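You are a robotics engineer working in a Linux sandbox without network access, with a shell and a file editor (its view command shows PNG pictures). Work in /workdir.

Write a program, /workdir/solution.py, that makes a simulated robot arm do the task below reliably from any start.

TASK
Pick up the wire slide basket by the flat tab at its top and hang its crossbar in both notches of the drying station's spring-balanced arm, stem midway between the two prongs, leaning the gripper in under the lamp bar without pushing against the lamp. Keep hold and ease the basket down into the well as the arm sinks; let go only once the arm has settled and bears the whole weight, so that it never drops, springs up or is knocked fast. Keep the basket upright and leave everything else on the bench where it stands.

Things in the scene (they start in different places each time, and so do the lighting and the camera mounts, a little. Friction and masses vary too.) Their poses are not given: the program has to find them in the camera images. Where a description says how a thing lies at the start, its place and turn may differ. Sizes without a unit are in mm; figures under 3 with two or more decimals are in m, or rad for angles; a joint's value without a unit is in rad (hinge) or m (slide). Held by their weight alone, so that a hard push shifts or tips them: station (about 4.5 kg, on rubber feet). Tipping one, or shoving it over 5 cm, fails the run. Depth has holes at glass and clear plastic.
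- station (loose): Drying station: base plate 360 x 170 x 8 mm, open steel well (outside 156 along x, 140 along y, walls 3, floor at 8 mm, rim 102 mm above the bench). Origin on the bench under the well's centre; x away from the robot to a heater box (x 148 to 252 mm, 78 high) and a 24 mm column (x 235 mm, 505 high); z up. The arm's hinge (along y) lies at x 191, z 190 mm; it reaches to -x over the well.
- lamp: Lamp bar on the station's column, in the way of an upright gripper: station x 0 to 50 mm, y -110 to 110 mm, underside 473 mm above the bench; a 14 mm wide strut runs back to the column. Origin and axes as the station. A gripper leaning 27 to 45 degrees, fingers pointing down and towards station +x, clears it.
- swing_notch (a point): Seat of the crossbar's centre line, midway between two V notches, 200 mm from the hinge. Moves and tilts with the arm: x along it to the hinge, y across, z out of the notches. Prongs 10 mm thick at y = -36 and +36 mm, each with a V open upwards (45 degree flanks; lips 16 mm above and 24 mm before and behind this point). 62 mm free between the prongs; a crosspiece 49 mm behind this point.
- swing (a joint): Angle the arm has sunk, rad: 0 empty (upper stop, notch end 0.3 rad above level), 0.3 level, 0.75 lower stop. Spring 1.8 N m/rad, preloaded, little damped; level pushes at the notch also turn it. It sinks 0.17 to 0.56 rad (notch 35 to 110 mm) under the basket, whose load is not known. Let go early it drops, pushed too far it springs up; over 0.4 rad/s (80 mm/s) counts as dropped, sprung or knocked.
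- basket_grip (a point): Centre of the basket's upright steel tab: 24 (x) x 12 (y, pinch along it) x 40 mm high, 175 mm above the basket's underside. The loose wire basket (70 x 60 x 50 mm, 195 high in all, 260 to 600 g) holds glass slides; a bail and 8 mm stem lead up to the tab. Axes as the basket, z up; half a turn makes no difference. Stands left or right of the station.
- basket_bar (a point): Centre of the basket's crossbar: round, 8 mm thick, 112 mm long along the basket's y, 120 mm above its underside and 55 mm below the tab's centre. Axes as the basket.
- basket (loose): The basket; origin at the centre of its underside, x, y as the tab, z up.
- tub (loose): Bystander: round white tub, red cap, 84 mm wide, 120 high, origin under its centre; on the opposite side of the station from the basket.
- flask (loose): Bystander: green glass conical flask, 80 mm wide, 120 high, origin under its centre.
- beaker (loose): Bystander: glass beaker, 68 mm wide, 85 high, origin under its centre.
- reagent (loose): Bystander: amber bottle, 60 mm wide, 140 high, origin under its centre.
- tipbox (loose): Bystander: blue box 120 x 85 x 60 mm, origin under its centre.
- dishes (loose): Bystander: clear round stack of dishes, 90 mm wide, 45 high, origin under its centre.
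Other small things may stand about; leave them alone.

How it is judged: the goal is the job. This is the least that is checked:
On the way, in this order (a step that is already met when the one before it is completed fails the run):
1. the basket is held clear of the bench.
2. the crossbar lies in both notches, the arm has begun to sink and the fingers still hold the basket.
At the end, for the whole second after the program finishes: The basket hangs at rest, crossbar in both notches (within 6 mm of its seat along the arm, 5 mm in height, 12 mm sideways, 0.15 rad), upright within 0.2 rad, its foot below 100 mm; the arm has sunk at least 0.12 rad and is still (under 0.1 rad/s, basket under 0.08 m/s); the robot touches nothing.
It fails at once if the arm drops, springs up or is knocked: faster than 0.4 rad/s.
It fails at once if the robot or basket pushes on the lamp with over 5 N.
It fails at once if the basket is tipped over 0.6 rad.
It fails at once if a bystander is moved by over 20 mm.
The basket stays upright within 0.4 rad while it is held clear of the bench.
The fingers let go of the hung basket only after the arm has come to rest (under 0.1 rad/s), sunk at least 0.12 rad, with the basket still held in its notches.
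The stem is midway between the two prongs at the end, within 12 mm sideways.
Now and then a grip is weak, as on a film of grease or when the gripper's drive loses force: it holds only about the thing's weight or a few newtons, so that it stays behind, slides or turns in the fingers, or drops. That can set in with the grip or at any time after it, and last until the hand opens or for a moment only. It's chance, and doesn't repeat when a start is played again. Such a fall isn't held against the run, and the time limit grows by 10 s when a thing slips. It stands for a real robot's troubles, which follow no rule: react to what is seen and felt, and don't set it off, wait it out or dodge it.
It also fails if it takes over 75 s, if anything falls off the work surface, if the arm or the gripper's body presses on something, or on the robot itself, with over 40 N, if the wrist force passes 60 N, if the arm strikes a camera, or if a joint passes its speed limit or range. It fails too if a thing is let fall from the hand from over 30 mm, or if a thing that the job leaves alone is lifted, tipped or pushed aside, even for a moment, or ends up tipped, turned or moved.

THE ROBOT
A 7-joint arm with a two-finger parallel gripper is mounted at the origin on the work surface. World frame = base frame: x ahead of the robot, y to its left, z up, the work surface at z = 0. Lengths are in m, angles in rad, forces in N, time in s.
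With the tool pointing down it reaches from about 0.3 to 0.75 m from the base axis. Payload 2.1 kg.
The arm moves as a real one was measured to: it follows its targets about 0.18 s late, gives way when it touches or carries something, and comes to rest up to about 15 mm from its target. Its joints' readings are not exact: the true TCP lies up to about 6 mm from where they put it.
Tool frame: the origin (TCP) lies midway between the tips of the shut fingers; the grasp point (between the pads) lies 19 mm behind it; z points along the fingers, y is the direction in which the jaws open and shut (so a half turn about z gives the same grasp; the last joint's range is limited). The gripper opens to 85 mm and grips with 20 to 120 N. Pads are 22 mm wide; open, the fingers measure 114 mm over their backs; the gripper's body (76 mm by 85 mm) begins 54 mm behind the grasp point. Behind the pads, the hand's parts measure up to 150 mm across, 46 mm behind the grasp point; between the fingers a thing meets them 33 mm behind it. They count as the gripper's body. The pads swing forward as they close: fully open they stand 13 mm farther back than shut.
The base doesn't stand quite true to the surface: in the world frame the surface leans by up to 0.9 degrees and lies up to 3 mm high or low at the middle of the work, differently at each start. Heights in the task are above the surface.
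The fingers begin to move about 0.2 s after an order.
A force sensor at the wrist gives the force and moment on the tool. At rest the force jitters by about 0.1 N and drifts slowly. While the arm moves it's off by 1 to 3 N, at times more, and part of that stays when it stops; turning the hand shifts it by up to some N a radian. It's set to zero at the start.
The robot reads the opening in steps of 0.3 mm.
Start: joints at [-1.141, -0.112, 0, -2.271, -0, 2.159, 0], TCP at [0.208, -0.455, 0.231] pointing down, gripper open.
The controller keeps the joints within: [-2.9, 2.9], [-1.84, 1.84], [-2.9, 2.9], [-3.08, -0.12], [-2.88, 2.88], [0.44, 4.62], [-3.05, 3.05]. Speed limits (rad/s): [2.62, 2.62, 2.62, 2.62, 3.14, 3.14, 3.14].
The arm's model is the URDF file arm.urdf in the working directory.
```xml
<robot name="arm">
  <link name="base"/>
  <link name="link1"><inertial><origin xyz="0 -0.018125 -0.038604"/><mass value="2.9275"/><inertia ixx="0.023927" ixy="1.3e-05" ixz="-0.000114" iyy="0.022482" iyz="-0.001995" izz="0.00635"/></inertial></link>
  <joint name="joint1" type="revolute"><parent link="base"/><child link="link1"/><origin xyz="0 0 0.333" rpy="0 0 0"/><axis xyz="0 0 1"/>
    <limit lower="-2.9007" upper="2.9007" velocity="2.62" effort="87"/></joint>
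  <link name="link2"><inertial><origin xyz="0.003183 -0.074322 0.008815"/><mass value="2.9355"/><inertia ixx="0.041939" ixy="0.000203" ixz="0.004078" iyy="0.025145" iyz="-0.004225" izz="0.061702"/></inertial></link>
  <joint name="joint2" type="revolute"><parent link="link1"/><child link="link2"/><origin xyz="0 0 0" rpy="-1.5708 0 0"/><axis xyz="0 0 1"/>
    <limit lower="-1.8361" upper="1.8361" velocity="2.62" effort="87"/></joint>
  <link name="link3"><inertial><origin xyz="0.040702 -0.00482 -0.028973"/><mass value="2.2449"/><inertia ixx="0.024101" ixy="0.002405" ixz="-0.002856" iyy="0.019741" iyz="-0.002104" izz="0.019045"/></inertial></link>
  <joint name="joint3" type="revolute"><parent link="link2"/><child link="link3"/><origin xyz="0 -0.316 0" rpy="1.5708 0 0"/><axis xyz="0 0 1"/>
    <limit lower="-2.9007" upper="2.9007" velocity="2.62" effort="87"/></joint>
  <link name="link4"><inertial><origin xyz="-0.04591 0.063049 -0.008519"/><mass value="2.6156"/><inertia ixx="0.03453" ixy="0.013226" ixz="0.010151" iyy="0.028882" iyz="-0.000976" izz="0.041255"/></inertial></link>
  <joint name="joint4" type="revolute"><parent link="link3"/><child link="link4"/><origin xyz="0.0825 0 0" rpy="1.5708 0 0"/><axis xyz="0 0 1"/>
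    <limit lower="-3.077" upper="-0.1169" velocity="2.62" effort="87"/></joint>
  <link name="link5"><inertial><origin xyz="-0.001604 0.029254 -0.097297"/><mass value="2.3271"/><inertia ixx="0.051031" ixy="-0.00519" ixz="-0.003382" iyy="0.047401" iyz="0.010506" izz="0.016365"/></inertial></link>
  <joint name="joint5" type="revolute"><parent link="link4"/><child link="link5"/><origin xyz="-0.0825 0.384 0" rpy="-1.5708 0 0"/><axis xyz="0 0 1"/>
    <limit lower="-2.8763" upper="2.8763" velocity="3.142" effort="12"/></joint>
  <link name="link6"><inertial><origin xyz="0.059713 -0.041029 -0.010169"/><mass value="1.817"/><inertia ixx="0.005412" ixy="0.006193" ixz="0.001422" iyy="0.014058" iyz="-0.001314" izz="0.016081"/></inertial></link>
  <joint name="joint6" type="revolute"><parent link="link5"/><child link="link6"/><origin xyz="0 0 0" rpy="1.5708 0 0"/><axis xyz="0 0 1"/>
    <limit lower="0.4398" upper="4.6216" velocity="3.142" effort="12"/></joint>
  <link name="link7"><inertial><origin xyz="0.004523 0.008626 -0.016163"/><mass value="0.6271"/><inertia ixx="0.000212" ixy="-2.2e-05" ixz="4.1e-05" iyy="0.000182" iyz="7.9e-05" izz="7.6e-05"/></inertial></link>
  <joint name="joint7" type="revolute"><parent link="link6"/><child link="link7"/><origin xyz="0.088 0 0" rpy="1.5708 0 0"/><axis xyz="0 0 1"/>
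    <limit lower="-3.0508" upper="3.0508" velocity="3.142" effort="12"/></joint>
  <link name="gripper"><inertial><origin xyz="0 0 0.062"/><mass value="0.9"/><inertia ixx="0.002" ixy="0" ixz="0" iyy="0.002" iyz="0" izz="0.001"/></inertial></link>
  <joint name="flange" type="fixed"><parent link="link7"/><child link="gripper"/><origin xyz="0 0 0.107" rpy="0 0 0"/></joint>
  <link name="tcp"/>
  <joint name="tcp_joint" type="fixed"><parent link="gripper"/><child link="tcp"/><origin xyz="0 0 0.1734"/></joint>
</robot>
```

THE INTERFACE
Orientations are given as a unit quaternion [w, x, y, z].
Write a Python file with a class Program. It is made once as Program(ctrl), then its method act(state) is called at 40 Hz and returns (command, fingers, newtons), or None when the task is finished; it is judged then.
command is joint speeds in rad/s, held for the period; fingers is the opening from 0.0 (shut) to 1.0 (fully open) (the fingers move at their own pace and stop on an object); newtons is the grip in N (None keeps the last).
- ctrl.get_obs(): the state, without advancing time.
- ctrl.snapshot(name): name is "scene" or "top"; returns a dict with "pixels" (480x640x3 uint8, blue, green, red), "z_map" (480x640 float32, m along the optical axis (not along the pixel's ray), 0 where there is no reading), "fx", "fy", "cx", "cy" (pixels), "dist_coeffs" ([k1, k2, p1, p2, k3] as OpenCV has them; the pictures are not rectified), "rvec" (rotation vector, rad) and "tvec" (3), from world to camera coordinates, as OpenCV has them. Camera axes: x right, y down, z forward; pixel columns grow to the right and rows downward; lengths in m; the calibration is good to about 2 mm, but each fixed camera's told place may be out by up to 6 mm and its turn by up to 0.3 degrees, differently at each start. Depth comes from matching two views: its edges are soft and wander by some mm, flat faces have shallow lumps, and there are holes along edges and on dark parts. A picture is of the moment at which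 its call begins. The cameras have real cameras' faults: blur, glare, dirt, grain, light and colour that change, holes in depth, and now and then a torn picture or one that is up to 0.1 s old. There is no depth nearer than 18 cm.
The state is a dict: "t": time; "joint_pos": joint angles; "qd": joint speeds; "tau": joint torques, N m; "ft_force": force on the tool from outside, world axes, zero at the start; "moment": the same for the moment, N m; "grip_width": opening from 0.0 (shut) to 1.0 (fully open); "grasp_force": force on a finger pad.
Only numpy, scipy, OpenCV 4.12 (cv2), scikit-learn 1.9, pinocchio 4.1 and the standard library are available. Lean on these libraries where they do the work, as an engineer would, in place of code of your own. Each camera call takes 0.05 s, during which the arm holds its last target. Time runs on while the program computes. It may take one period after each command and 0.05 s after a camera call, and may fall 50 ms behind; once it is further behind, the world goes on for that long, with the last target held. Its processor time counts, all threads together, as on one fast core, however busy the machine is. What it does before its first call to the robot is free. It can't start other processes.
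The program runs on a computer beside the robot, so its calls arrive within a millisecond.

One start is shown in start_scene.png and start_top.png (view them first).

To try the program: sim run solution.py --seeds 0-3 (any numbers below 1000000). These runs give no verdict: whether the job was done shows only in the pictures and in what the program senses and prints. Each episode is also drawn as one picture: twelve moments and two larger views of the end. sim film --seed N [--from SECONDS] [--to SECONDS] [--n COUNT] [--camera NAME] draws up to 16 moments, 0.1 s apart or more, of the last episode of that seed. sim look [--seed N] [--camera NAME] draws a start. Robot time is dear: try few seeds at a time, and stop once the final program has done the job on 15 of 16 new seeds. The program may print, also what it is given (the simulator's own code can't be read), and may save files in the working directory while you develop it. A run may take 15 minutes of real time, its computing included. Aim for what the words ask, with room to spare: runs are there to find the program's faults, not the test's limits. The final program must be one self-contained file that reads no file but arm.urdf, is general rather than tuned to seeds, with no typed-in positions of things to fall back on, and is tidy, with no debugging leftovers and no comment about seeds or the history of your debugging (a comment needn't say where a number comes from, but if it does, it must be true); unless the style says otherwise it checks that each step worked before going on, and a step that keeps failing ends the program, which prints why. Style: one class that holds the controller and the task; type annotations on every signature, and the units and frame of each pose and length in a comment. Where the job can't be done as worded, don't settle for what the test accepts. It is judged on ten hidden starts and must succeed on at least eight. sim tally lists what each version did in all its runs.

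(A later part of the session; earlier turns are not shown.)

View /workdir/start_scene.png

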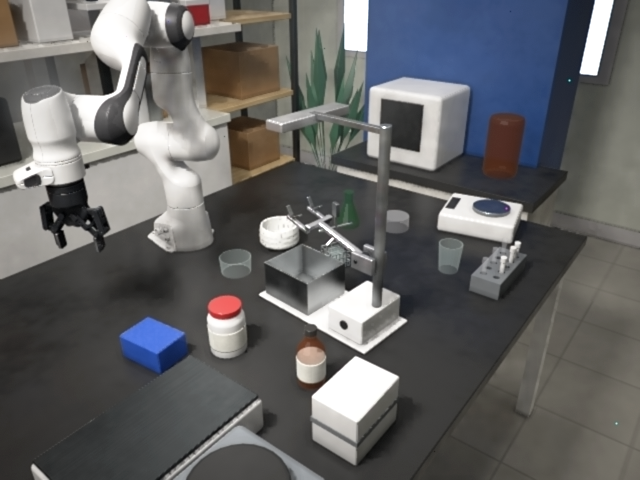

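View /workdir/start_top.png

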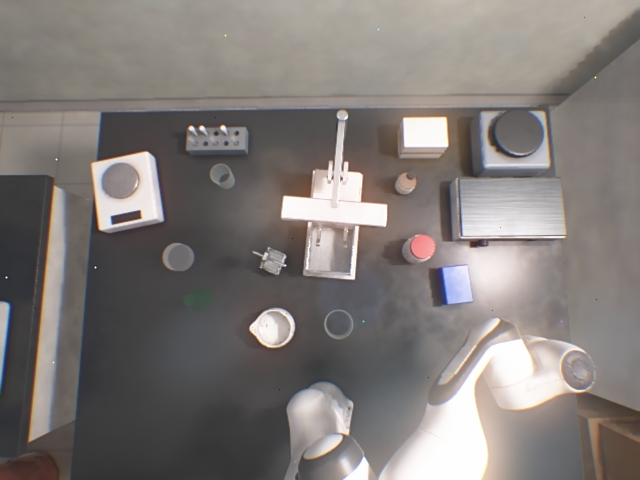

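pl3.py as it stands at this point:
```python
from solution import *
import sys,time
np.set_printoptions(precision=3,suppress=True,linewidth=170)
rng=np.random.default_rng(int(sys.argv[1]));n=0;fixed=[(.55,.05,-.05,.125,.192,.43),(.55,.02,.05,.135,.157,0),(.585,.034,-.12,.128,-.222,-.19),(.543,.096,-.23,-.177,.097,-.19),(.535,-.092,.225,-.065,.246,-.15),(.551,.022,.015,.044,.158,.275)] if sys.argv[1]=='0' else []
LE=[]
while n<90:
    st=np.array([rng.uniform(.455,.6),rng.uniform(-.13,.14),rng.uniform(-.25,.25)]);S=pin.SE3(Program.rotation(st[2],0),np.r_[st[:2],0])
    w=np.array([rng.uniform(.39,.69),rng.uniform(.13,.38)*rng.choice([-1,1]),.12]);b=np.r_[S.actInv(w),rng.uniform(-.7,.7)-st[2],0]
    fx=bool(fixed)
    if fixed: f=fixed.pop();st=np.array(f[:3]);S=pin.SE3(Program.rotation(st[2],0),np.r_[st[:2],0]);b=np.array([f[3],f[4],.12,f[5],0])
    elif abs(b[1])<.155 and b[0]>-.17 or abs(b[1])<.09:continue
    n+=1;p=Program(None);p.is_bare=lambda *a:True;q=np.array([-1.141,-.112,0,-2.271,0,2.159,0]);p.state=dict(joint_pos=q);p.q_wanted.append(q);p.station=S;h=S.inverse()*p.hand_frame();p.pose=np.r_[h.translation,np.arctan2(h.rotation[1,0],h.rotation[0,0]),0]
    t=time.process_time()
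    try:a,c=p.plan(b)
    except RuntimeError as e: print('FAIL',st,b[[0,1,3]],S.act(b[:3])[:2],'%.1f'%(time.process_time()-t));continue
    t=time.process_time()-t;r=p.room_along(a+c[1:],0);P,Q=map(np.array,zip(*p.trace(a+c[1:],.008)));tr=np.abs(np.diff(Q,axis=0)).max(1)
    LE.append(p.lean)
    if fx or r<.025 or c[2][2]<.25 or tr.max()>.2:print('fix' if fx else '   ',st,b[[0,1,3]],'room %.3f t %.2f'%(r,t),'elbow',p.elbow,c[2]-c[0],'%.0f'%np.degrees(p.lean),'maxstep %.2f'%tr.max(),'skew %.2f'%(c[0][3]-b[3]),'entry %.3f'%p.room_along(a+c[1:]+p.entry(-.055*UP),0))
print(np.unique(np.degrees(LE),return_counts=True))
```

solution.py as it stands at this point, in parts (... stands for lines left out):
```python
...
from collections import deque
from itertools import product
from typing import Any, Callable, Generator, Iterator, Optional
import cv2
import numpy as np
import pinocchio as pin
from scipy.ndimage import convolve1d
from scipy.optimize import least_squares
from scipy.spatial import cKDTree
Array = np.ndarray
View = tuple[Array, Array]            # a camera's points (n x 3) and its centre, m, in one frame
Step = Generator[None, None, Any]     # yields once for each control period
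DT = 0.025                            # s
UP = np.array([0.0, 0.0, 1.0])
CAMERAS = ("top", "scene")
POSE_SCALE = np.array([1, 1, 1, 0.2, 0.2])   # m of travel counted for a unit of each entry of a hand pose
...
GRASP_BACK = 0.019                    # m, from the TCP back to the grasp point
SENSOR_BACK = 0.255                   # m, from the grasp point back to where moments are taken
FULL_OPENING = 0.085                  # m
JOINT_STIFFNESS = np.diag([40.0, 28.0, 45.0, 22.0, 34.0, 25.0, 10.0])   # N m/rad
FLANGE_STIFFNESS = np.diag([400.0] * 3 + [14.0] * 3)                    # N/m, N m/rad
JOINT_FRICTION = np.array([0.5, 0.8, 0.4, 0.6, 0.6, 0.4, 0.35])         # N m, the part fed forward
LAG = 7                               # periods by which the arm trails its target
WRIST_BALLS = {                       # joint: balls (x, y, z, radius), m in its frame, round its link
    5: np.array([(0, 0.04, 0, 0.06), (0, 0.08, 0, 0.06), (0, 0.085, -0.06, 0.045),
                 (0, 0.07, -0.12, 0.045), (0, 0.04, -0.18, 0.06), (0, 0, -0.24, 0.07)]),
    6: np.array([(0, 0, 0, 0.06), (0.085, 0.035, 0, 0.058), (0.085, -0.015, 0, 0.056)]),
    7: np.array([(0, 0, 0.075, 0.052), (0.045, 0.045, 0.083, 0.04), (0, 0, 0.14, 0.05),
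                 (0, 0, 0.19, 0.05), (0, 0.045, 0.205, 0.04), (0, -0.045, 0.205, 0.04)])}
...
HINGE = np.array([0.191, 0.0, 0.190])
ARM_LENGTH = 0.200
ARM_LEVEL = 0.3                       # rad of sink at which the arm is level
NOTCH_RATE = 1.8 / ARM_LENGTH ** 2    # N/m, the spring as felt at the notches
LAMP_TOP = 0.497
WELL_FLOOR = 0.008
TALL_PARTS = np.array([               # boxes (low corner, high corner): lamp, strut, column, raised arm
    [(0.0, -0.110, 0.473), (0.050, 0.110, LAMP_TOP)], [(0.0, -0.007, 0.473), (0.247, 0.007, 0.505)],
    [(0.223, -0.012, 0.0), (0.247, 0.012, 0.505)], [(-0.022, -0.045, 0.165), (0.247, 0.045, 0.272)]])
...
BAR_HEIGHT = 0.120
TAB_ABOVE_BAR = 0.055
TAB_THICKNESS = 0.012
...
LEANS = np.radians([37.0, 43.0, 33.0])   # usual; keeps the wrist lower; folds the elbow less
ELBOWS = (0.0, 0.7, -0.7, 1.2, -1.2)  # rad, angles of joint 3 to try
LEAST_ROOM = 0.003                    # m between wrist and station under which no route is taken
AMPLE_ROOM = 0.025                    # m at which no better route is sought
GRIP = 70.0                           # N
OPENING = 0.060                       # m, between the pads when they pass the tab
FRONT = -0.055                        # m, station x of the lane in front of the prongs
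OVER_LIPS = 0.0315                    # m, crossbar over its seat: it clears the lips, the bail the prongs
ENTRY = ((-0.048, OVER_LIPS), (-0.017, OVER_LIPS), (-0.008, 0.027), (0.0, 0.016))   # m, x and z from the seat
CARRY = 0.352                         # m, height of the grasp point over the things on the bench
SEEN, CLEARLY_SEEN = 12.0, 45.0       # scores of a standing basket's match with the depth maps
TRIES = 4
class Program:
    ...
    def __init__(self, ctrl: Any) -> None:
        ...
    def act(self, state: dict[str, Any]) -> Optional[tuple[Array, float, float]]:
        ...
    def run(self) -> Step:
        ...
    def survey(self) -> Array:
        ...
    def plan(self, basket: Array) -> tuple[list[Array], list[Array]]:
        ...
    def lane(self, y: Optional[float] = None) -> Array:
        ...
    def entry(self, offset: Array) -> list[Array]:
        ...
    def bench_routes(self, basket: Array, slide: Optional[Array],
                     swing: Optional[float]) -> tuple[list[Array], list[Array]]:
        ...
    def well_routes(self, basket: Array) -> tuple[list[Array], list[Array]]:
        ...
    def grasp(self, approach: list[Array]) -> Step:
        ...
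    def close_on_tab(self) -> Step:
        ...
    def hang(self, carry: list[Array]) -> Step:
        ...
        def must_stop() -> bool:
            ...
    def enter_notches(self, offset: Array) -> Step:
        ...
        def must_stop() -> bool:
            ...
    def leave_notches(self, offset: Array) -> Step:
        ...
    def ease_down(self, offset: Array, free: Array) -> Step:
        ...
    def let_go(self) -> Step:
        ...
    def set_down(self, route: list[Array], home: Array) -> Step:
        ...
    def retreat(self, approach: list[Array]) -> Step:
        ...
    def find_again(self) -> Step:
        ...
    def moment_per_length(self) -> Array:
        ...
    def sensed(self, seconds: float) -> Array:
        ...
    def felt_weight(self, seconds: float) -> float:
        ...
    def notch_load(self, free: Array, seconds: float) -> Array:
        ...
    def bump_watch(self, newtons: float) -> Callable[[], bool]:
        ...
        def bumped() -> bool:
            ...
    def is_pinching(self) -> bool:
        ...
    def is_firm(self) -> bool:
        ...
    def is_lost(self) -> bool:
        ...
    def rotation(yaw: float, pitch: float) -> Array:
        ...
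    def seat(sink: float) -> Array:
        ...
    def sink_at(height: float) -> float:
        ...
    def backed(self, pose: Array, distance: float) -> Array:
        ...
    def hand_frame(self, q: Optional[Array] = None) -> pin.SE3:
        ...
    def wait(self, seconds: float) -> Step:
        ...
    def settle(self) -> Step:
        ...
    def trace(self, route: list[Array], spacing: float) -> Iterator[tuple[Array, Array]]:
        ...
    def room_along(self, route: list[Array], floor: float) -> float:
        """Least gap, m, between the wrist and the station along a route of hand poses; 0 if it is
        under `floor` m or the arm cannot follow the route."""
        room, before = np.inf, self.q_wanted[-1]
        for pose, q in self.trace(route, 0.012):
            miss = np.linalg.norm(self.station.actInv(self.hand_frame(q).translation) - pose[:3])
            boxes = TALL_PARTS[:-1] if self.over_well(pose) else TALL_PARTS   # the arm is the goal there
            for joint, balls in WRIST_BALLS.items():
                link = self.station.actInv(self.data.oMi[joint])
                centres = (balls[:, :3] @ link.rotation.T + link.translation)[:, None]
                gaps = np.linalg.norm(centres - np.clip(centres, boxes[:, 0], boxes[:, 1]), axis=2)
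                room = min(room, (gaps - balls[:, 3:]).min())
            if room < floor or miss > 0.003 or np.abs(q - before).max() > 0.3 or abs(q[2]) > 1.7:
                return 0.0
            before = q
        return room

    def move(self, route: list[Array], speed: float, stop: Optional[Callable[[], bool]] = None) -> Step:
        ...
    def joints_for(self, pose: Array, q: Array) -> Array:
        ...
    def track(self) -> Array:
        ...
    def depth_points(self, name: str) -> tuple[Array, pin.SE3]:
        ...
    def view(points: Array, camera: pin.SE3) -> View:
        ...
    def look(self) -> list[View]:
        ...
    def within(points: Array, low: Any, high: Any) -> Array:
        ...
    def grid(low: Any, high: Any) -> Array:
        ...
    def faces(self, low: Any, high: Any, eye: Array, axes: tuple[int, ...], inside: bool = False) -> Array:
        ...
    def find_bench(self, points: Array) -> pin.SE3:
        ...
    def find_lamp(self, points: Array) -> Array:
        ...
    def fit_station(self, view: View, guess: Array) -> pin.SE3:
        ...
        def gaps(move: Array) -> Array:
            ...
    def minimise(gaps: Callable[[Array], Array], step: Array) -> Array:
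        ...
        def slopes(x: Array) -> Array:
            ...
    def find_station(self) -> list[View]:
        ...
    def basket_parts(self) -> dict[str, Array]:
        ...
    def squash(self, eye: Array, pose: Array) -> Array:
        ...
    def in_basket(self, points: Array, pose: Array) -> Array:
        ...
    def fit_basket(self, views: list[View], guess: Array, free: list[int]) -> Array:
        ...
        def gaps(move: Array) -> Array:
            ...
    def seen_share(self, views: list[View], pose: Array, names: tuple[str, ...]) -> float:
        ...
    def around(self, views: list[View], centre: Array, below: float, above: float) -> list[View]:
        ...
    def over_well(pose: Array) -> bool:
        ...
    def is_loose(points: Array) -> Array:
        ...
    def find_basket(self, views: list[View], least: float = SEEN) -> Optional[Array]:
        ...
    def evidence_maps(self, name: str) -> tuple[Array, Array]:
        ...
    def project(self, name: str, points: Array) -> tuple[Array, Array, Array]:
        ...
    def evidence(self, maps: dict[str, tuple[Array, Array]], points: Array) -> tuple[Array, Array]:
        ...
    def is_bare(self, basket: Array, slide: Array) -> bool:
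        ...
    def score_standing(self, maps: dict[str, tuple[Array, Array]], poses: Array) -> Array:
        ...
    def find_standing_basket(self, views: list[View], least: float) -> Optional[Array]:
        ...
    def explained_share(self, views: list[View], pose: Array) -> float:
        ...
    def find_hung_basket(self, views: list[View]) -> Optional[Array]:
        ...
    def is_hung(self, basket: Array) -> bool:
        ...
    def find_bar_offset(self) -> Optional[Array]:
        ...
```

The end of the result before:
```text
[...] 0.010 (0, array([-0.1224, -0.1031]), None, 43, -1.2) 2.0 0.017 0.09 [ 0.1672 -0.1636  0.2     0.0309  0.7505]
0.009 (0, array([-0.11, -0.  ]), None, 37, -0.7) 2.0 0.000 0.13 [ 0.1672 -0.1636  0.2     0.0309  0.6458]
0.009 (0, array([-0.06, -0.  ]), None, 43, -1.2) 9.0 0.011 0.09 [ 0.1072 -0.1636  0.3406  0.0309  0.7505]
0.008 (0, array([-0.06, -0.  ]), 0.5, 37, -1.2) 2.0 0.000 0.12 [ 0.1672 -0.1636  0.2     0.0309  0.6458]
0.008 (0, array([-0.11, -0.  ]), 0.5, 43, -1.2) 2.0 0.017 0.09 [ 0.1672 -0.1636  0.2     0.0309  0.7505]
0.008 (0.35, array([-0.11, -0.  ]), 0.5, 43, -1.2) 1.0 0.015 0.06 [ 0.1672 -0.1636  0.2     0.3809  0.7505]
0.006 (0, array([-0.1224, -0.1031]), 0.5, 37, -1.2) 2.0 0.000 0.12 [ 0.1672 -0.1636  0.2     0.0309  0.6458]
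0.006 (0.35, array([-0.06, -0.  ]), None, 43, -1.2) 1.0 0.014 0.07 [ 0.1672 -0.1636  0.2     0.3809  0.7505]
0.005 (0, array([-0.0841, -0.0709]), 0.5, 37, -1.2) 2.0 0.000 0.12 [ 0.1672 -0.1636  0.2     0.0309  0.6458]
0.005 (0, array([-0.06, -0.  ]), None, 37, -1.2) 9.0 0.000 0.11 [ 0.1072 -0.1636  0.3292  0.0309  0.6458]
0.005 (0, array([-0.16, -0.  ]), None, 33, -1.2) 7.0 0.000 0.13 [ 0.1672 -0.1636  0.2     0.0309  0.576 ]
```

```bash
cd /workdir && cat > off6.py <<'E'
exec(open('off5.py').read().split('R=[]')[0])
for lean,elbow in product(LEANS,ELBOWS):
    p.lean,p.elbow=lean,elbow;a,c=p.bench_routes(b,slides[7],None);lowest=np.r_[p.seat(.56)+TAB_ABOVE_BAR*UP,0,lean]
    route=a+c[1:]+p.entry(-.055*UP)+[lowest]
    o=det(route);P,Q=map(np.array,zip(*p.trace(route,.012)));i=o[:,2].argmax()
    print(round(np.degrees(lean)),elbow,'room %.3f miss %.3f step %.2f'%(o[:,0].min(),o[:,2].max(),o[:,3].max()),P[i],Q[i],Q[-1],abs(Q[:,2]).max(),Q[:,3].min())
E
python off6.py data/g1234918.pkl
```

```text
[ 0.4553 -0.0647 -0.0004] [ 0.012   0.0001 -0.0934] [ 0.1672 -0.1636  0.12    0.0309  0.    ] [ 0.6064 -0.2445  0.1176]
[np.True_, np.True_, np.True_, np.True_, np.True_, np.True_, np.True_, np.True_, np.False_]
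37 0.0 room -0.045 miss 0.000 step 0.15 [-0.0023  0.      0.1936  0.      0.6458] [ 0.2867 -0.2977 -0.2882 -2.9404  0.6431  3.3418 -0.5937] [ 0.2867 -0.2977 -0.2882 -2.9404  0.6431  3.3418 -0.5937] 0.4776244029937266 -2.9404346340568424
37 0.7 room -0.044 miss 0.000 step 0.09 [-0.0023  0.      0.1936  0.      0.6458] [-0.9344 -0.4651  1.014  -2.7719  1.7135  2.891  -1.376 ] [-0.9344 -0.4651  1.014  -2.7719  1.7135  2.891  -1.376 ] 1.014007909246372 -2.8618891787693763
37 -0.7 room 0.011 miss 0.000 step 0.12 [ 0.0729 -0.1655  0.2032  0.0309  0.6458] [ 1.0045 -0.2824 -1.4461 -2.5889  0.4213  3.1437 -0.8772] [-0.0708 -0.2819 -0.2104 -2.9669 -0.3707  3.3371  0.1925] 2.2937961172018455 -2.9668711721674055
37 1.2 room -0.032 miss 0.053 step 0.23 [ 0.0072 -0.1636  0.2721  0.0309  0.6458] [-2.8307  0.5095  2.3372 -2.7422 -0.0877  2.9339 -0.4883] [-2.2625  0.816   1.8368 -2.79   -1.7532  2.6534  1.1198] 2.4437118680764227 -2.881375082419981
37 -1.2 room 0.012 miss 0.000 step 0.34 [-0.0023  0.      0.1936  0.      0.6458] [-0.3796 -0.2308 -0.0627 -2.856  -1.137   3.3664  0.8439] [-0.3796 -0.2308 -0.0627 -2.856  -1.137   3.3664  0.8439] 2.2800467213927633 -2.937796198576795
43 0.0 room -0.033 miss 0.007 step 0.12 [-0.0023  0.      0.1936  0.      0.7505] [ 0.4983 -0.2786 -0.5931 -3.007   0.2885  3.5578 -0.3505] [ 0.4983 -0.2786 -0.5931 -3.007   0.2885  3.5578 -0.3505] 2.0648842722447704 -3.007
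43 0.7 room -0.051 miss 0.000 step 0.09 [ 0.1672 -0.1636  0.175   0.0309  0.7505] [-0.921   0.3229  0.6384 -2.1579  1.5607  3.1089 -1.861 ] [-1.0504 -0.5794  1.1327 -2.7848  2.0456  2.7867 -1.6258] 1.1326968910714317 -2.9278277073088144
43 -0.7 room 0.000 miss 0.023 step 0.09 [-0.055   0.      0.3356  0.      0.7505] [-0.1311 -0.9662 -0.0454 -3.007   0.0788  2.8224 -0.1387] [ 0.0374 -0.2289 -0.2558 -3.007  -0.1192  3.5503 -0.0084] 2.1020235462571146 -3.007
43 1.2 room -0.050 miss 0.000 step 0.14 [ 0.0872 -0.1636  0.2075  0.0309  0.7505] [-1.7221  0.0227  1.352  -2.4208  1.5996  2.9415 -1.8357] [-1.2687 -1.2003  1.3864 -2.8672  2.0467  2.2429 -1.2621] 1.386373570624207 -2.911732222282747
43 -1.2 room 0.030 miss 0.016 step 0.11 [-0.055   0.      0.3356  0.      0.7505] [ 0.0023 -0.98   -0.2738 -3.007  -0.3577  2.8031  0.149 ] [-0.3247 -0.2142  0.0315 -3.007  -0.3726  3.5642  0.2073] 2.1588937177160266 -3.007
33 0.0 room -0.045 miss 0.000 step 0.08 [-0.0023  0.      0.1936  0.      0.576 ] [-0.0288 -0.3045  0.0016 -2.9104  0.5728  3.1888 -0.51  ] [-0.0288 -0.3045  0.0016 -2.9104  0.5728  3.1888 -0.51  ] 0.28574426174869055 -2.9103959727051896
33 0.7 room -0.029 miss 0.000 step 0.07 [-0.0023  0.      0.1936  0.      0.576 ] [-0.9208 -0.4631  0.9821 -2.7806  1.454   2.8671 -1.1461] [-0.9208 -0.4631  0.9821 -2.7806  1.454   2.8671 -1.1461] 0.9820985336641013 -2.8151072001721267
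33 -0.7 room -0.013 miss 0.000 step 0.27 [ 0.0844 -0.1655  0.2021  0.0309  0.576 ] [ 1.1513 -0.0599 -1.546  -2.4725  0.8247  2.9546 -1.123 ] [ 0.0579 -0.3107 -0.3668 -2.9146 -0.5311  3.191   0.3102] 2.318261589481171 -2.9145667578023073
33 1.2 room -0.023 miss 0.020 step 0.24 [ 0.0072 -0.1636  0.2607  0.0309  0.576 ] [-2.8307  0.4961  2.2636 -2.7042 -0.2385  2.8641 -0.3595] [-2.2779  0.7452  1.8842 -2.7748 -1.5604  2.6731  1.0008] 2.4686608628153976 -2.8348829102103137
33 -1.2 room 0.005 miss 0.000 step 0.13 [-0.0023  0.      0.1936  0.      0.576 ] [ 0.3064 -0.3292 -0.7105 -2.8382 -1.0811  3.1206  0.736 ] [ 0.3064 -0.3292 -0.7105 -2.8382 -1.0811  3.1206  0.736 ] 2.306534164153912 -2.8940523189059233
```

```bash
cd /workdir && cat > off7.py <<'E'
exec(open('off5.py').read().split('R=[]')[0])
for lean,elbow,k in ((LEANS[0],-.7,7),(LEANS[0],-1.2,7),(LEANS[0],-1.2,3)):
    p.lean,p.elbow=lean,elbow;a,c=p.bench_routes(b,slides[k],None);lowest=np.r_[p.seat(.56)+TAB_ABOVE_BAR*UP,0,lean]
    route=a+c[1:]+p.entry(-.055*UP)+[lowest]
    o=det(route);P,Q=map(np.array,zip(*p.trace(route,.012)))
    print()
    for i in range(0,len(P),3):
        p.hand_frame(Q[i]);print(P[i].round(2),Q[i].round(2),p.data.oMi[4].translation.round(2),'%.3f'%o[i,0])
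E
python off7.py data/g1234918.pkl
```

```text
[ 0.4553 -0.0647 -0.0004] [ 0.012   0.0001 -0.0934] [ 0.1672 -0.1636  0.12    0.0309  0.    ] [ 0.6064 -0.2445  0.1176]
[np.True_, np.True_, np.True_, np.True_, np.True_, np.True_, np.True_, np.True_, np.False_]

[-0.21 -0.41  0.25 -1.05  0.  ] [-1.14 -0.11  0.   -2.27  0.    2.16 -0.  ] [ 0.02 -0.04  0.66] 0.197
[-0.2  -0.39  0.25 -0.95  0.06] [-1.04 -0.18 -0.06 -2.36 -0.    2.24 -0.05] [ 0.01 -0.02  0.66] 0.175
[-0.18 -0.36  0.25 -0.85  0.12] [-0.94 -0.24 -0.11 -2.46 -0.01  2.33 -0.1 ] [-0.   -0.01  0.66] 0.159
[-0.17 -0.34  0.24 -0.75  0.18] [-0.85 -0.3  -0.15 -2.54 -0.02  2.41 -0.14] [-0.02  0.    0.66] 0.149
[-0.15 -0.32  0.24 -0.66  0.23] [-0.76 -0.35 -0.19 -2.62 -0.02  2.5  -0.19] [-0.03  0.01  0.66] 0.145
[-0.14 -0.3   0.24 -0.56  0.29] [-0.68 -0.39 -0.24 -2.69 -0.02  2.58 -0.25] [-0.05  0.01  0.66] 0.146
[-0.12 -0.28  0.23 -0.46  0.35] [-0.59 -0.43 -0.29 -2.75 -0.01  2.67 -0.31] [-0.06  0.01  0.65] 0.150
[-0.11 -0.25  0.23 -0.36  0.41] [-0.49 -0.46 -0.35 -2.81  0.01  2.75 -0.38] [-0.08  0.01  0.65] 0.156
[-0.1  -0.23  0.23 -0.26  0.47] [-0.37 -0.48 -0.43 -2.85  0.03  2.83 -0.47] [-0.09 -0.    0.65] 0.160
[-0.08 -0.21  0.22 -0.17  0.53] [-0.24 -0.5  -0.52 -2.89  0.06  2.92 -0.56] [-0.1  -0.02  0.64] 0.161
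[-0.07 -0.19  0.22 -0.07  0.59] [-0.08 -0.52 -0.65 -2.92  0.09  2.99 -0.66] [-0.1  -0.04  0.64] 0.154
[-0.05 -0.17  0.22  0.03  0.65] [ 0.1  -0.54 -0.79 -2.94  0.12  3.07 -0.77] [-0.11 -0.07  0.63] 0.143
[-0.02 -0.17  0.21  0.03  0.65] [ 0.29 -0.45 -0.9  -2.85  0.18  3.11 -0.78] [-0.07 -0.09  0.64] 0.124
[ 0.02 -0.17  0.21  0.03  0.65] [ 0.51 -0.37 -1.06 -2.76  0.27  3.14 -0.8 ] [-0.03 -0.1   0.64] 0.099
[ 0.05 -0.17  0.21  0.03  0.65] [ 0.79 -0.31 -1.27 -2.66  0.36  3.15 -0.85] [ 0.   -0.11  0.64] 0.064
[ 0.08 -0.17  0.2   0.03  0.65] [ 1.12 -0.27 -1.55 -2.55  0.44  3.14 -0.88] [ 0.04 -0.11  0.64] 0.033
[ 0.12 -0.17  0.2   0.03  0.65] [ 1.48 -0.28 -1.88 -2.46  0.4   3.14 -0.83] [ 0.07 -0.12  0.63] 0.021
[ 0.15 -0.16  0.18  0.03  0.65] [ 1.76 -0.33 -2.16 -2.38  0.28  3.16 -0.72] [ 0.1  -0.13  0.62] 0.024
[ 0.17 -0.16  0.18  0.03  0.65] [ 1.88 -0.35 -2.27 -2.32  0.21  3.15 -0.65] [ 0.11 -0.13  0.61] 0.018
[ 0.16 -0.16  0.2   0.03  0.65] [ 1.73 -0.31 -2.13 -2.35  0.2   3.12 -0.63] [ 0.09 -0.13  0.62] 0.014
[ 0.12 -0.16  0.2   0.03  0.65] [ 1.42 -0.29 -1.85 -2.46  0.18  3.13 -0.64] [ 0.06 -0.12  0.63] 0.031
[ 0.09 -0.16  0.21  0.03  0.65] [ 1.09 -0.29 -1.55 -2.56  0.2   3.14 -0.68] [ 0.03 -0.12  0.64] 0.051
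[ 0.05 -0.16  0.21  0.03  0.65] [ 0.77 -0.32 -1.27 -2.66  0.21  3.14 -0.72] [-0.   -0.11  0.64] 0.074
[ 0.02 -0.16  0.21  0.03  0.65] [ 0.5  -0.38 -1.04 -2.75  0.19  3.12 -0.73] [-0.03 -0.1   0.64] 0.100
[ 0.01 -0.16  0.24  0.03  0.65] [ 0.27 -0.43 -0.84 -2.77  0.16  3.04 -0.7 ] [-0.06 -0.08  0.64] 0.095
[ 0.01 -0.16  0.27  0.03  0.65] [ 0.13 -0.48 -0.7  -2.74  0.11  2.93 -0.63] [-0.08 -0.06  0.64] 0.078
[ 0.01 -0.16  0.31  0.03  0.65] [ 0.05 -0.53 -0.61 -2.7   0.06  2.83 -0.57] [-0.1  -0.05  0.64] 0.061
[ 0.01 -0.16  0.34  0.03  0.65] [ 0.01 -0.57 -0.56 -2.65  0.03  2.73 -0.52] [-0.11 -0.04  0.64] 0.043
[-0.01 -0.16  0.35  0.02  0.65] [-0.05 -0.66 -0.52 -2.69 -0.02  2.68 -0.48] [-0.14 -0.03  0.63] 0.049
[-0.04 -0.15  0.35  0.01  0.65] [-0.12 -0.77 -0.49 -2.76 -0.07  2.64 -0.44] [-0.17 -0.02  0.61] 0.067
[-0.06 -0.14  0.35  0.    0.65] [-0.16 -0.87 -0.45 -2.83 -0.1   2.61 -0.4 ] [-0.2  -0.    0.59] 0.079
[-0.06 -0.1   0.35  0.    0.65] [-0.15 -0.9  -0.37 -2.88 -0.1   2.62 -0.31] [-0.2  -0.    0.59] 0.076
[-0.06 -0.07  0.34  0.    0.65] [-0.12 -0.92 -0.3  -2.91 -0.11  2.64 -0.21] [-0.2   0.    0.59] 0.076
[-0.06 -0.03  0.34  0.    0.65] [-0.09 -0.93 -0.23 -2.94 -0.12  2.66 -0.1 ] [-0.21  0.    0.59] 0.076
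[-0.06  0.    0.34  0.    0.65] [-0.05 -0.93 -0.16 -2.96 -0.13  2.67  0.01] [-0.21 -0.    0.59] 0.077
[-0.03  0.    0.34  0.    0.65] [-0.01 -0.8  -0.19 -2.89 -0.18  2.73  0.05] [-0.17 -0.01  0.61] 0.057
[-0.    0.    0.33  0.    0.65] [ 0.02 -0.69 -0.22 -2.85 -0.21  2.81  0.08] [-0.14 -0.02  0.63] 0.035
[-0.    0.    0.3   0.    0.65] [ 0.03 -0.62 -0.25 -2.88 -0.26  2.91  0.1 ] [-0.12 -0.02  0.64] 0.032
[-0.    0.    0.26  0.    0.65] [ 0.03 -0.53 -0.27 -2.92 -0.31  3.04  0.14] [-0.09 -0.02  0.65] 0.043
[-0.    0.    0.23  0.    0.65] [ 0.   -0.42 -0.27 -2.95 -0.36  3.18  0.17] [-0.06 -0.02  0.65] 0.065
[-0.    0.    0.19  0.    0.65] [-0.07 -0.28 -0.21 -2.97 -0.37  3.34  0.19] [-0.01 -0.02  0.66] 0.092

[-0.21 -0.41  0.25 -1.05  0.  ] [-1.14 -0.11  0.   -2.27  0.    2.16 -0.  ] [ 0.02 -0.04  0.66] 0.197
[-0.2  -0.39  0.25 -0.95  0.06] [-0.98 -0.18 -0.11 -2.36 -0.01  2.24 -0.04] [ 0.01 -0.03  0.66] 0.176
[-0.18 -0.36  0.25 -0.85  0.12] [-0.84 -0.24 -0.2  -2.46 -0.04  2.33 -0.07] [-0.01 -0.01  0.66] 0.161
[-0.17 -0.34  0.24 -0.75  0.18] [-0.72 -0.3  -0.28 -2.54 -0.08  2.41 -0.1 ] [-0.03 -0.    0.66] 0.154
[-0.15 -0.32  0.24 -0.66  0.23] [-0.61 -0.36 -0.35 -2.62 -0.11  2.5  -0.12] [-0.05 -0.    0.66] 0.153
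[-0.14 -0.3   0.24 -0.56  0.29] [-0.51 -0.41 -0.42 -2.69 -0.15  2.58 -0.15] [-0.07 -0.    0.65] 0.157
[-0.12 -0.28  0.23 -0.46  0.35] [-0.42 -0.46 -0.48 -2.75 -0.18  2.66 -0.18] [-0.08 -0.01  0.65] 0.165
[-0.11 -0.25  0.23 -0.36  0.41] [-0.32 -0.49 -0.55 -2.8  -0.21  2.74 -0.23] [-0.1  -0.01  0.64] 0.173
[-0.1  -0.23  0.23 -0.26  0.47] [-0.23 -0.52 -0.62 -2.85 -0.23  2.83 -0.28] [-0.11 -0.02  0.64] 0.167
[-0.08 -0.21  0.22 -0.17  0.53] [-0.12 -0.54 -0.71 -2.89 -0.25  2.91 -0.34] [-0.11 -0.04  0.64] 0.161
[-0.07 -0.19  0.22 -0.07  0.59] [ 0.01 -0.56 -0.82 -2.91 -0.26  2.99 -0.41] [-0.12 -0.06  0.63] 0.154
[-0.05 -0.17  0.22  0.03  0.65] [ 0.15 -0.58 -0.95 -2.93 -0.27  3.06 -0.49] [-0.12 -0.09  0.62] 0.143
[-0.02 -0.17  0.21  0.03  0.65] [ 0.34 -0.48 -1.05 -2.85 -0.22  3.11 -0.48] [-0.08 -0.1   0.63] 0.124
[ 0.02 -0.17  0.21  0.03  0.65] [ 0.56 -0.41 -1.19 -2.76 -0.16  3.14 -0.48] [-0.04 -0.12  0.64] 0.106
[ 0.05 -0.17  0.21  0.03  0.65] [ 0.81 -0.36 -1.38 -2.67 -0.08  3.15 -0.5 ] [-0.01 -0.12  0.63] 0.081
[ 0.08 -0.17  0.2   0.03  0.65] [ 1.1  -0.32 -1.61 -2.57  0.    3.16 -0.54] [ 0.03 -0.13  0.63] 0.060
[ 0.12 -0.17  0.2   0.03  0.65] [ 1.42 -0.32 -1.88 -2.48  0.05  3.16 -0.55] [ 0.06 -0.13  0.63] 0.038
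[ 0.15 -0.16  0.18  0.03  0.65] [ 1.71 -0.35 -2.14 -2.39  0.05  3.17 -0.53] [ 0.09 -0.14  0.61] 0.028
[ 0.17 -0.16  0.18  0.03  0.65] [ 1.84 -0.37 -2.25 -2.32  0.03  3.15 -0.5 ] [ 0.1  -0.14  0.61] 0.023
[ 0.16 -0.16  0.2   0.03  0.65] [ 1.69 -0.33 -2.11 -2.36  0.04  3.12 -0.5 ] [ 0.09 -0.13  0.62] 0.015
[ 0.12 -0.16  0.2   0.03  0.65] [ 1.4  -0.31 -1.85 -2.46  0.05  3.13 -0.53] [ 0.06 -0.13  0.63] 0.031
[ 0.09 -0.16  0.21  0.03  0.65] [ 1.09 -0.31 -1.57 -2.57  0.05  3.14 -0.57] [ 0.03 -0.12  0.63] 0.054
[ 0.05 -0.16  0.21  0.03  0.65] [ 0.78 -0.34 -1.32 -2.66  0.03  3.14 -0.58] [-0.   -0.12  0.64] 0.075
[ 0.02 -0.16  0.21  0.03  0.65] [ 0.52 -0.4  -1.12 -2.76 -0.03  3.13 -0.57] [-0.04 -0.11  0.64] 0.101
[ 0.01 -0.16  0.24  0.03  0.65] [ 0.33 -0.46 -0.95 -2.77 -0.09  3.04 -0.51] [-0.07 -0.09  0.64] 0.095
[ 0.01 -0.16  0.27  0.03  0.65] [ 0.23 -0.52 -0.84 -2.74 -0.15  2.93 -0.44] [-0.09 -0.08  0.63] 0.078
[ 0.01 -0.16  0.31  0.03  0.65] [ 0.18 -0.58 -0.77 -2.7  -0.19  2.82 -0.39] [-0.11 -0.08  0.63] 0.061
[ 0.01 -0.16  0.34  0.03  0.65] [ 0.16 -0.64 -0.73 -2.65 -0.23  2.72 -0.34] [-0.13 -0.08  0.62] 0.043
[-0.01 -0.16  0.35  0.02  0.65] [ 0.11 -0.73 -0.69 -2.68 -0.28  2.66 -0.29] [-0.16 -0.07  0.61] 0.049
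[-0.04 -0.15  0.35  0.01  0.65] [ 0.04 -0.84 -0.66 -2.75 -0.35  2.61 -0.25] [-0.19 -0.06  0.59] 0.067
[-0.06 -0.14  0.35  0.    0.65] [ 0.   -0.94 -0.62 -2.82 -0.39  2.57 -0.19] [-0.21 -0.05  0.57] 0.079
[-0.06 -0.1   0.35  0.    0.65] [ 0.02 -0.96 -0.56 -2.86 -0.41  2.58 -0.09] [-0.22 -0.05  0.57] 0.076
[-0.06 -0.07  0.34  0.    0.65] [ 0.04 -0.97 -0.49 -2.9  -0.43  2.6   0.01] [-0.22 -0.05  0.57] 0.076
[-0.06 -0.03  0.34  0.    0.65] [ 0.08 -0.97 -0.43 -2.92 -0.46  2.61  0.13] [-0.22 -0.05  0.57] 0.076
[-0.06  0.    0.34  0.    0.65] [ 0.13 -0.96 -0.37 -2.94 -0.49  2.62  0.25] [-0.21 -0.06  0.58] 0.077
[-0.03  0.    0.34  0.    0.65] [ 0.19 -0.84 -0.43 -2.87 -0.55  2.68  0.31] [-0.18 -0.07  0.6 ] 0.057
[-0.    0.    0.33  0.    0.65] [ 0.25 -0.74 -0.49 -2.82 -0.61  2.74  0.35] [-0.14 -0.08  0.62] 0.035
[-0.    0.    0.3   0.    0.65] [ 0.25 -0.66 -0.53 -2.85 -0.69  2.84  0.41] [-0.12 -0.07  0.63] 0.032
[-0.    0.    0.26  0.    0.65] [ 0.23 -0.56 -0.56 -2.88 -0.8   2.97  0.5 ] [-0.1  -0.07  0.64] 0.043
[-0.    0.    0.23  0.    0.65] [ 0.15 -0.42 -0.55 -2.88 -0.95  3.13  0.62] [-0.06 -0.05  0.65] 0.065
[-0.    0.    0.19  0.    0.65] [-0.38 -0.23 -0.06 -2.86 -1.14  3.37  0.84] [ 0.01 -0.01  0.66] 0.092

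[-0.21 -0.41  0.25 -1.05  0.  ] [-1.14 -0.11  0.   -2.27  0.    2.16 -0.  ] [ 0.02 -0.04  0.66] 0.197
[-0.19 -0.39  0.25 -0.95  0.06] [-1.   -0.15 -0.09 -2.34 -0.01  2.24 -0.04] [ 0.01 -0.03  0.66] 0.175
[-0.17 -0.38  0.25 -0.85  0.12] [-0.85 -0.18 -0.19 -2.4  -0.02  2.32 -0.08] [ 0.   -0.03  0.66] 0.156
[-0.15 -0.36  0.24 -0.75  0.18] [-0.72 -0.21 -0.27 -2.46 -0.04  2.41 -0.12] [-0.01 -0.02  0.66] 0.142
[-0.13 -0.35  0.24 -0.66  0.23] [-0.59 -0.24 -0.35 -2.51 -0.05  2.5  -0.16] [-0.02 -0.02  0.66] 0.132
[-0.1  -0.33  0.24 -0.56  0.29] [-0.47 -0.25 -0.43 -2.55 -0.05  2.59 -0.22] [-0.02 -0.03  0.66] 0.124
[-0.08 -0.31  0.23 -0.46  0.35] [-0.34 -0.26 -0.53 -2.58 -0.03  2.68 -0.29] [-0.03 -0.03  0.66] 0.117
[-0.06 -0.3   0.23 -0.36  0.41] [-0.19 -0.27 -0.64 -2.61 -0.    2.77 -0.38] [-0.03 -0.04  0.66] 0.112
[-0.04 -0.28  0.23 -0.26  0.47] [-0.01 -0.28 -0.78 -2.63  0.05  2.85 -0.49] [-0.03 -0.06  0.65] 0.105
[-0.02 -0.27  0.22 -0.17  0.53] [ 0.21 -0.29 -0.95 -2.63  0.12  2.92 -0.63] [-0.03 -0.08  0.65] 0.096
[ 0.   -0.25  0.22 -0.07  0.59] [ 0.45 -0.33 -1.15 -2.63  0.18  2.98 -0.77] [-0.03 -0.1   0.64] 0.087
[ 0.02 -0.24  0.22  0.03  0.65] [ 0.66 -0.39 -1.33 -2.61  0.21  3.03 -0.89] [-0.03 -0.13  0.63] 0.080
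[ 0.05 -0.22  0.21  0.03  0.65] [ 0.83 -0.35 -1.42 -2.59  0.26  3.07 -0.87] [-0.01 -0.13  0.63] 0.061
[ 0.07 -0.19  0.21  0.03  0.65] [ 1.02 -0.31 -1.54 -2.55  0.31  3.11 -0.84] [ 0.02 -0.12  0.63] 0.044
[ 0.1  -0.17  0.2   0.03  0.65] [ 1.26 -0.29 -1.7  -2.51  0.33  3.14 -0.8 ] [ 0.05 -0.12  0.63] 0.032
[ 0.13 -0.16  0.19  0.03  0.65] [ 1.57 -0.3  -1.98 -2.44  0.3   3.15 -0.74] [ 0.08 -0.13  0.62] 0.029
[ 0.16 -0.16  0.18  0.03  0.65] [ 1.83 -0.35 -2.23 -2.35  0.22  3.16 -0.66] [ 0.1  -0.13  0.61] 0.025
[ 0.17 -0.16  0.19  0.03  0.65] [ 1.85 -0.34 -2.24 -2.32  0.2   3.13 -0.63] [ 0.1  -0.13  0.61] 0.015
[ 0.15 -0.18  0.2   0.03  0.65] [ 1.66 -0.32 -2.09 -2.35  0.18  3.1  -0.65] [ 0.08 -0.13  0.62] 0.019
[ 0.13 -0.2   0.21  0.03  0.65] [ 1.43 -0.33 -1.92 -2.4   0.16  3.08 -0.69] [ 0.06 -0.14  0.62] 0.023
[ 0.1  -0.22  0.21  0.03  0.65] [ 1.22 -0.35 -1.77 -2.44  0.15  3.06 -0.74] [ 0.03 -0.14  0.62] 0.032
[ 0.08 -0.23  0.23  0.03  0.65] [ 1.02 -0.35 -1.61 -2.45  0.15  3.01 -0.76] [ 0.01 -0.14  0.63] 0.035
[ 0.08 -0.23  0.26  0.03  0.65] [ 0.83 -0.33 -1.41 -2.43  0.14  2.92 -0.73] [-0.   -0.12  0.64] 0.029
[ 0.08 -0.23  0.29  0.03  0.65] [ 0.66 -0.34 -1.24 -2.4   0.11  2.84 -0.68] [-0.01 -0.11  0.64] 0.033
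[ 0.08 -0.23  0.33  0.03  0.65] [ 0.54 -0.36 -1.11 -2.36  0.05  2.75 -0.62] [-0.03 -0.1   0.64] 0.042
[ 0.07 -0.23  0.35  0.03  0.65] [ 0.43 -0.42 -1.01 -2.36 -0.02  2.69 -0.55] [-0.05 -0.1   0.64] 0.064
[ 0.04 -0.22  0.35  0.02  0.65] [ 0.3  -0.52 -0.91 -2.46 -0.13  2.69 -0.48] [-0.09 -0.1   0.63] 0.063
[ 0.   -0.22  0.35  0.01  0.65] [ 0.19 -0.63 -0.83 -2.56 -0.21  2.66 -0.43] [-0.13 -0.09  0.62] 0.062
[-0.03 -0.21  0.35  0.01  0.65] [ 0.09 -0.74 -0.78 -2.64 -0.28  2.62 -0.39] [-0.16 -0.07  0.61] 0.073
[-0.06 -0.2   0.35  0.    0.65] [ 0.   -0.86 -0.74 -2.72 -0.34  2.56 -0.36] [-0.2  -0.06  0.58] 0.092
[-0.06 -0.16  0.35  0.    0.65] [-0.   -0.9  -0.67 -2.78 -0.36  2.58 -0.27] [-0.21 -0.05  0.58] 0.085
[-0.06 -0.13  0.35  0.    0.65] [ 0.   -0.93 -0.6  -2.83 -0.39  2.59 -0.17] [-0.21 -0.05  0.58] 0.077
[-0.06 -0.09  0.34  0.    0.65] [ 0.02 -0.95 -0.54 -2.88 -0.41  2.6  -0.07] [-0.21 -0.05  0.57] 0.076
[-0.06 -0.06  0.34  0.    0.65] [ 0.05 -0.96 -0.47 -2.91 -0.43  2.61  0.04] [-0.22 -0.05  0.57] 0.076
[-0.06 -0.02  0.34  0.    0.65] [ 0.09 -0.97 -0.41 -2.93 -0.46  2.62  0.16] [-0.21 -0.05  0.57] 0.076
[-0.05  0.    0.34  0.    0.65] [ 0.14 -0.93 -0.38 -2.92 -0.5   2.64  0.26] [-0.2  -0.06  0.58] 0.071
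[-0.02  0.    0.34  0.    0.65] [ 0.21 -0.8  -0.45 -2.84 -0.56  2.69  0.32] [-0.16 -0.07  0.61] 0.049
[-0.    0.    0.32  0.    0.65] [ 0.25 -0.71 -0.5  -2.82 -0.62  2.77  0.36] [-0.14 -0.08  0.62] 0.031
[-0.    0.    0.29  0.    0.65] [ 0.24 -0.63 -0.54 -2.86 -0.72  2.89  0.43] [-0.12 -0.07  0.63] 0.034
[-0.    0.    0.25  0.    0.65] [ 0.21 -0.52 -0.56 -2.88 -0.84  3.02  0.53] [-0.09 -0.06  0.64] 0.050
[-0.    0.    0.22  0.    0.65] [ 0.08 -0.36 -0.5  -2.88 -1.01  3.19  0.69] [-0.04 -0.04  0.65] 0.074
```

```bash
cd /workdir && cat survey.py | head -30; ls data | head -100; head -30 l0.txt; nproc
```

```text
"""Hang a wire slide basket on the spring-balanced arm of a drying station.

Units are m, rad, N and s. Frames:
  world    the robot's base frame.
  station  origin on the bench under the well's centre, x towards the column, z square to the bench.
  basket   origin at the centre of its underside, y along the crossbar, z up.
A hand pose is [x, y, z, yaw, lean]: the grasp point in the station frame, the heading towards
which the fingers lean, and their angle from the vertical.
A basket pose is [x, y, z, yaw, pitch]: the crossbar's centre in the station frame, the turn about
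z, and the tilt about the crossbar.
"""
from collections import deque
from typing import Any, Callable, Generator, Optional

import cv2
import numpy as np
import pinocchio as pin
from scipy.ndimage import convolve1d
from scipy.optimize import least_squares
from scipy.spatial import cKDTree

Array = np.ndarray
View = tuple[Array, Array]            # a camera's points (n x 3) and its centre, m, in one frame
Step = Generator[None, None, Any]     # yields once for each control period

DT = 0.025                            # s
UP = np.array([0.0, 0.0, 1.0])
CAMERAS = ("top", "scene")

# Robot.
e1_log.pkl
e1_open.pkl
e1_over.pkl
e1_stage.pkl
e1_start.pkl
g1234918.pkl
r47065_0.pkl
r47065_log.pkl
r47691_0.pkl
r47691_log.pkl
r49164_0.pkl
r49164_1.pkl
r49164_2.pkl
r49164_log.pkl
r49171_0.pkl
r49171_log.pkl
r49562_0.pkl
r49562_1.pkl
r49562_2.pkl
r49562_log.pkl
r49572_0.pkl
r49572_log.pkl
r50203_0.pkl
r50203_1.pkl
r50203_2.pkl
r50203_log.pkl
r50434_0.pkl
r50434_log.pkl
r51744_0.pkl
r51744_1.pkl
r51744_2.pkl
r51744_3.pkl
r51744_4.pkl
r51744_log.pkl
r52864_0.pkl
r52864_1.pkl
r52864_2.pkl
r52864_log.pkl
r52878_0.pkl
r52878_log.pkl
r53388_0.pkl
r53388_log.pkl
r53461_0.pkl
r53461_log.pkl
r53472_0.pkl
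r53472_1.pkl
r53472_2.pkl
r53472_log.pkl
r54301_0.pkl
r54301_1.pkl
r54301_2.pkl
r54301_3.pkl
r54301_log.pkl
r54313_0.pkl
r54313_log.pkl
r54393_0.pkl
r54393_1.pkl
r54393_2.pkl
r54393_3.pkl
r54393_log.pkl
r54408_0.pkl
r54408_log.pkl
r55066_0.pkl
r55066_log.pkl
r55074_0.pkl
r55074_1.pkl
r55074_2.pkl
r55074_log.pkl
r55896_0.pkl
r55896_1.pkl
r55896_2.pkl
r55896_3.pkl
r55896_log.pkl
r55898_0.pkl
r55898_1.pkl
r55898_2.pkl
r55898_3.pkl
r55898_4.pkl
r55898_log.pkl
r55919_0.pkl
r55919_log.pkl
r56119_0.pkl
r56119_log.pkl
r57200_0.pkl
r57200_log.pkl
r59916_0.pkl
r59916_log.pkl
s0.pkl
s1.pkl
s14.pkl
s18.pkl
s2.pkl
s26.pkl
s3.pkl
s32.pkl
s34.pkl
s35.pkl
s4.pkl
s5.pkl
fix [0.551 0.022 0.015] [0.044 0.158 0.275] room 0.019 t 2.92 elbow -0.7 [ 0.     0.     0.115 -0.425  0.   ] 37 maxstep 0.05 skew -0.35 entry 0.019
fix [ 0.535 -0.092  0.225] [-0.065  0.246 -0.15 ] room 0.076 t 0.03 elbow 0.7 [0.    0.    0.115 0.    0.   ] 37 maxstep 0.07 skew -0.00 entry 0.031
fix [ 0.543  0.096 -0.23 ] [-0.177  0.097 -0.19 ] room 0.075 t 0.02 elbow 0.0 [0.    0.    0.115 0.    0.   ] 37 maxstep 0.06 skew -0.00 entry 0.031
fix [ 0.585  0.034 -0.12 ] [ 0.128 -0.222 -0.19 ] room 0.028 t 0.02 elbow 0.0 [0.    0.    0.115 0.    0.   ] 37 maxstep 0.03 skew 0.00 entry 0.028
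fix [0.55 0.02 0.05] [0.135 0.157 0.   ] room 0.027 t 0.58 elbow -1.2 [-0.046  0.039  0.04  -0.5    0.   ] 43 maxstep 0.08 skew -0.00 entry 0.027
fix [ 0.55  0.05 -0.05] [0.125 0.192 0.43 ] room 0.024 t 2.64 elbow -1.2 [-0.019  0.108  0.04   0.     0.   ] 43 maxstep 0.15 skew 0.00 entry 0.024
    [ 0.519  0.128 -0.   ] [-0.001  0.157  0.693] room 0.018 t 2.77 elbow 0.0 [ 0.     0.     0.115 -1.193  0.   ] 33 maxstep 0.14 skew -0.00 entry 0.018
    [ 0.459  0.064 -0.242] [0.107 0.226 0.843] room 0.013 t 2.44 elbow -1.2 [-0.046  0.039  0.04   0.     0.   ] 37 maxstep 0.08 skew -0.35 entry 0.013
    [ 0.512  0.106 -0.014] [0.148 0.218 0.595] room 0.018 t 3.07 elbow -0.7 [ 0.     0.     0.115 -0.745  0.   ] 43 maxstep 0.07 skew -0.35 entry 0.018
    [ 0.471 -0.02  -0.25 ] [ 0.217 -0.278 -0.256] room 0.042 t 0.76 elbow 0.7 [-0.019 -0.108  0.04   0.     0.   ] 37 maxstep 0.06 skew 0.00 entry 0.031
    [ 0.544 -0.027  0.033] [ 0.135 -0.215 -0.619] room 0.016 t 1.61 elbow 0.7 [-0.046 -0.039  0.04   0.     0.   ] 37 maxstep 0.06 skew 0.35 entry 0.016
    [ 0.502  0.064 -0.008] [0.186 0.262 0.471] room 0.025 t 0.55 elbow -0.7 [-0.046  0.039  0.04   0.     0.   ] 43 maxstep 0.11 skew -0.00 entry 0.025
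    [0.496 0.067 0.034] [ 0.17   0.169 -0.305] room 0.025 t 0.38 elbow -1.2 [-0.046  0.039  0.04   0.     0.   ] 37 maxstep 0.06 skew 0.00 entry 0.025
    [ 0.489  0.046 -0.118] [ 0.188 -0.223  0.36 ] room 0.025 t 1.41 elbow 0.0 [-0.16  0.    0.04  0.    0.  ] 43 maxstep 0.05 skew 0.00 entry 0.025
    [ 0.456 -0.051 -0.05 ] [0.215 0.21  0.443] room 0.023 t 2.49 elbow 1.2 [ 0.     0.     0.115 -0.593  0.   ] 37 maxstep 0.06 skew -0.35 entry 0.023
(array([33., 37., 43.]), array([ 1, 81,  8]))
4
```

```bash
cd /workdir && cp solution.py v11.py && cat > pl5.py <<'E'
import sys,time,importlib
M=importlib.import_module(sys.argv[2]);globals().update(vars(M))
np.set_printoptions(precision=3,suppress=True,linewidth=170)
rng=np.random.default_rng(int(sys.argv[1]));n=0;R=[];T=[]
while n<40:
    st=np.array([rng.uniform(.44,.58),rng.uniform(-.13,.14),rng.uniform(-.25,.25)]);S=pin.SE3(Program.rotation(st[2],0),np.r_[st[:2],0])
    b=np.array([rng.uniform(0,.23),rng.uniform(.155,.23)*rng.choice([-1,1]),.12,rng.uniform(-.7,.7)-st[2],0]);w=S.act(b[:3])
    if w[0]>.69 or abs(w[1])<.13 or abs(w[1])>.38:continue
    n+=1;p=Program(None);p.is_bare=lambda *a:True;q=np.array([-1.141,-.112,0,-2.271,0,2.159,0]);p.state=dict(joint_pos=q);p.q_wanted.append(q);p.station=S;h=S.inverse()*p.hand_frame();p.pose=np.r_[h.translation,np.arctan2(h.rotation[1,0],h.rotation[0,0]),0]
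    t=time.process_time()
    try:a,c=p.plan(b)
    except RuntimeError as e: print('FAIL',st,b[[0,1,3]],w[:2],'%.1f'%(time.process_time()-t));R.append(0);continue
    T.append(time.process_time()-t);r=p.room_along(a+c[1:],0);R.append(r);P,Q=map(np.array,zip(*p.trace(a+c[1:],.008)))
    if r<.012:print(st,b[[0,1,3]],'room %.3f t %.2f'%(r,T[-1]),'elbow',p.elbow,c[2]-c[0],'%.0f'%np.degrees(p.lean),'skew %.2f'%(c[0][3]-b[3]),'q3 %.1f'%abs(Q[:,2]).max())
print(np.histogram(R,[-1,.001,.008,.012,.02,.025,1])[0],'tmax %.1f'%max(T))
E
sed 's/abs(q\[2\]) > 1.7/abs(q[2]) > 2.6/' solution.py > v12.py
export OMP_NUM_THREADS=1 OPENBLAS_NUM_THREADS=1
for v in v11 v12; do for i in 1 2 3 4; do python pl5.py $i $v > t_$v$i.txt & done; wait; echo $v; cat t_$v?.txt; done
```

```text
v11
FAIL [ 0.45  -0.06   0.132] [ 0.161 -0.165 -0.305] [ 0.631 -0.203] 2.3
FAIL [0.442 0.003 0.236] [ 0.066 -0.211 -0.316] [ 0.556 -0.187] 2.7
[ 0.505 -0.105  0.066] [ 0.142 -0.157  0.365] room 0.006 t 2.89 elbow 0.7 [-0.16  0.    0.04  0.    0.  ] 43 skew 0.35 q3 0.8
[ 0.463 -0.055  0.025] [ 0.128 -0.192  0.081] room 0.007 t 2.71 elbow 0.7 [-0.06  0.    0.04  0.    0.  ] 43 skew 0.35 q3 0.7
[ 2  2  0  4  1 31] tmax 2.9
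[ 0  0  0  4  4 32] tmax 3.0
FAIL [ 0.452 -0.066  0.151] [ 0.134 -0.162 -0.18 ] [ 0.609 -0.206] 2.4
FAIL [ 0.443  0.012 -0.147] [0.17  0.184 0.721] [0.638 0.17 ] 3.8
FAIL [ 0.495 -0.036 -0.076] [ 0.111 -0.162  0.141] [ 0.593 -0.206] 2.5
FAIL [ 0.452 -0.084  0.006] [ 0.093 -0.205 -0.24 ] [ 0.547 -0.289] 2.3
[ 4  0  0  4  5 27] tmax 2.9
FAIL [0.443 0.053 0.249] [ 0.112 -0.225 -0.922] [ 0.607 -0.137] 2.6
FAIL [ 0.475  0.039 -0.153] [ 0.162 -0.179 -0.202] [ 0.608 -0.163] 2.4
FAIL [ 0.445 -0.027 -0.024] [ 0.157 -0.21  -0.671] [ 0.597 -0.241] 2.2
FAIL [ 0.45  -0.     0.195] [ 0.12  -0.17  -0.235] [ 0.601 -0.144] 2.5
[ 0.46  -0.026 -0.079] [ 0.163 -0.216 -0.331] room 0.004 t 2.17 elbow 0.0 [-0.06  0.    0.04  0.    0.  ] 37 skew 0.00 q3 0.4
[ 4  1  0  7  2 26] tmax 4.8
v12
[ 0  0  0  2  3 35] tmax 2.7
[ 0  0  0  4  3 33] tmax 3.0
FAIL [ 0.443  0.012 -0.147] [0.17  0.184 0.721] [0.638 0.17 ] 3.7
[ 1  0  0  6  4 29] tmax 2.8
FAIL [0.443 0.053 0.249] [ 0.112 -0.225 -0.922] [ 0.607 -0.137] 2.6
FAIL [ 0.445 -0.027 -0.024] [ 0.157 -0.21  -0.671] [ 0.597 -0.241] 2.2
[ 2  0  0  8  4 26] tmax 3.3
```

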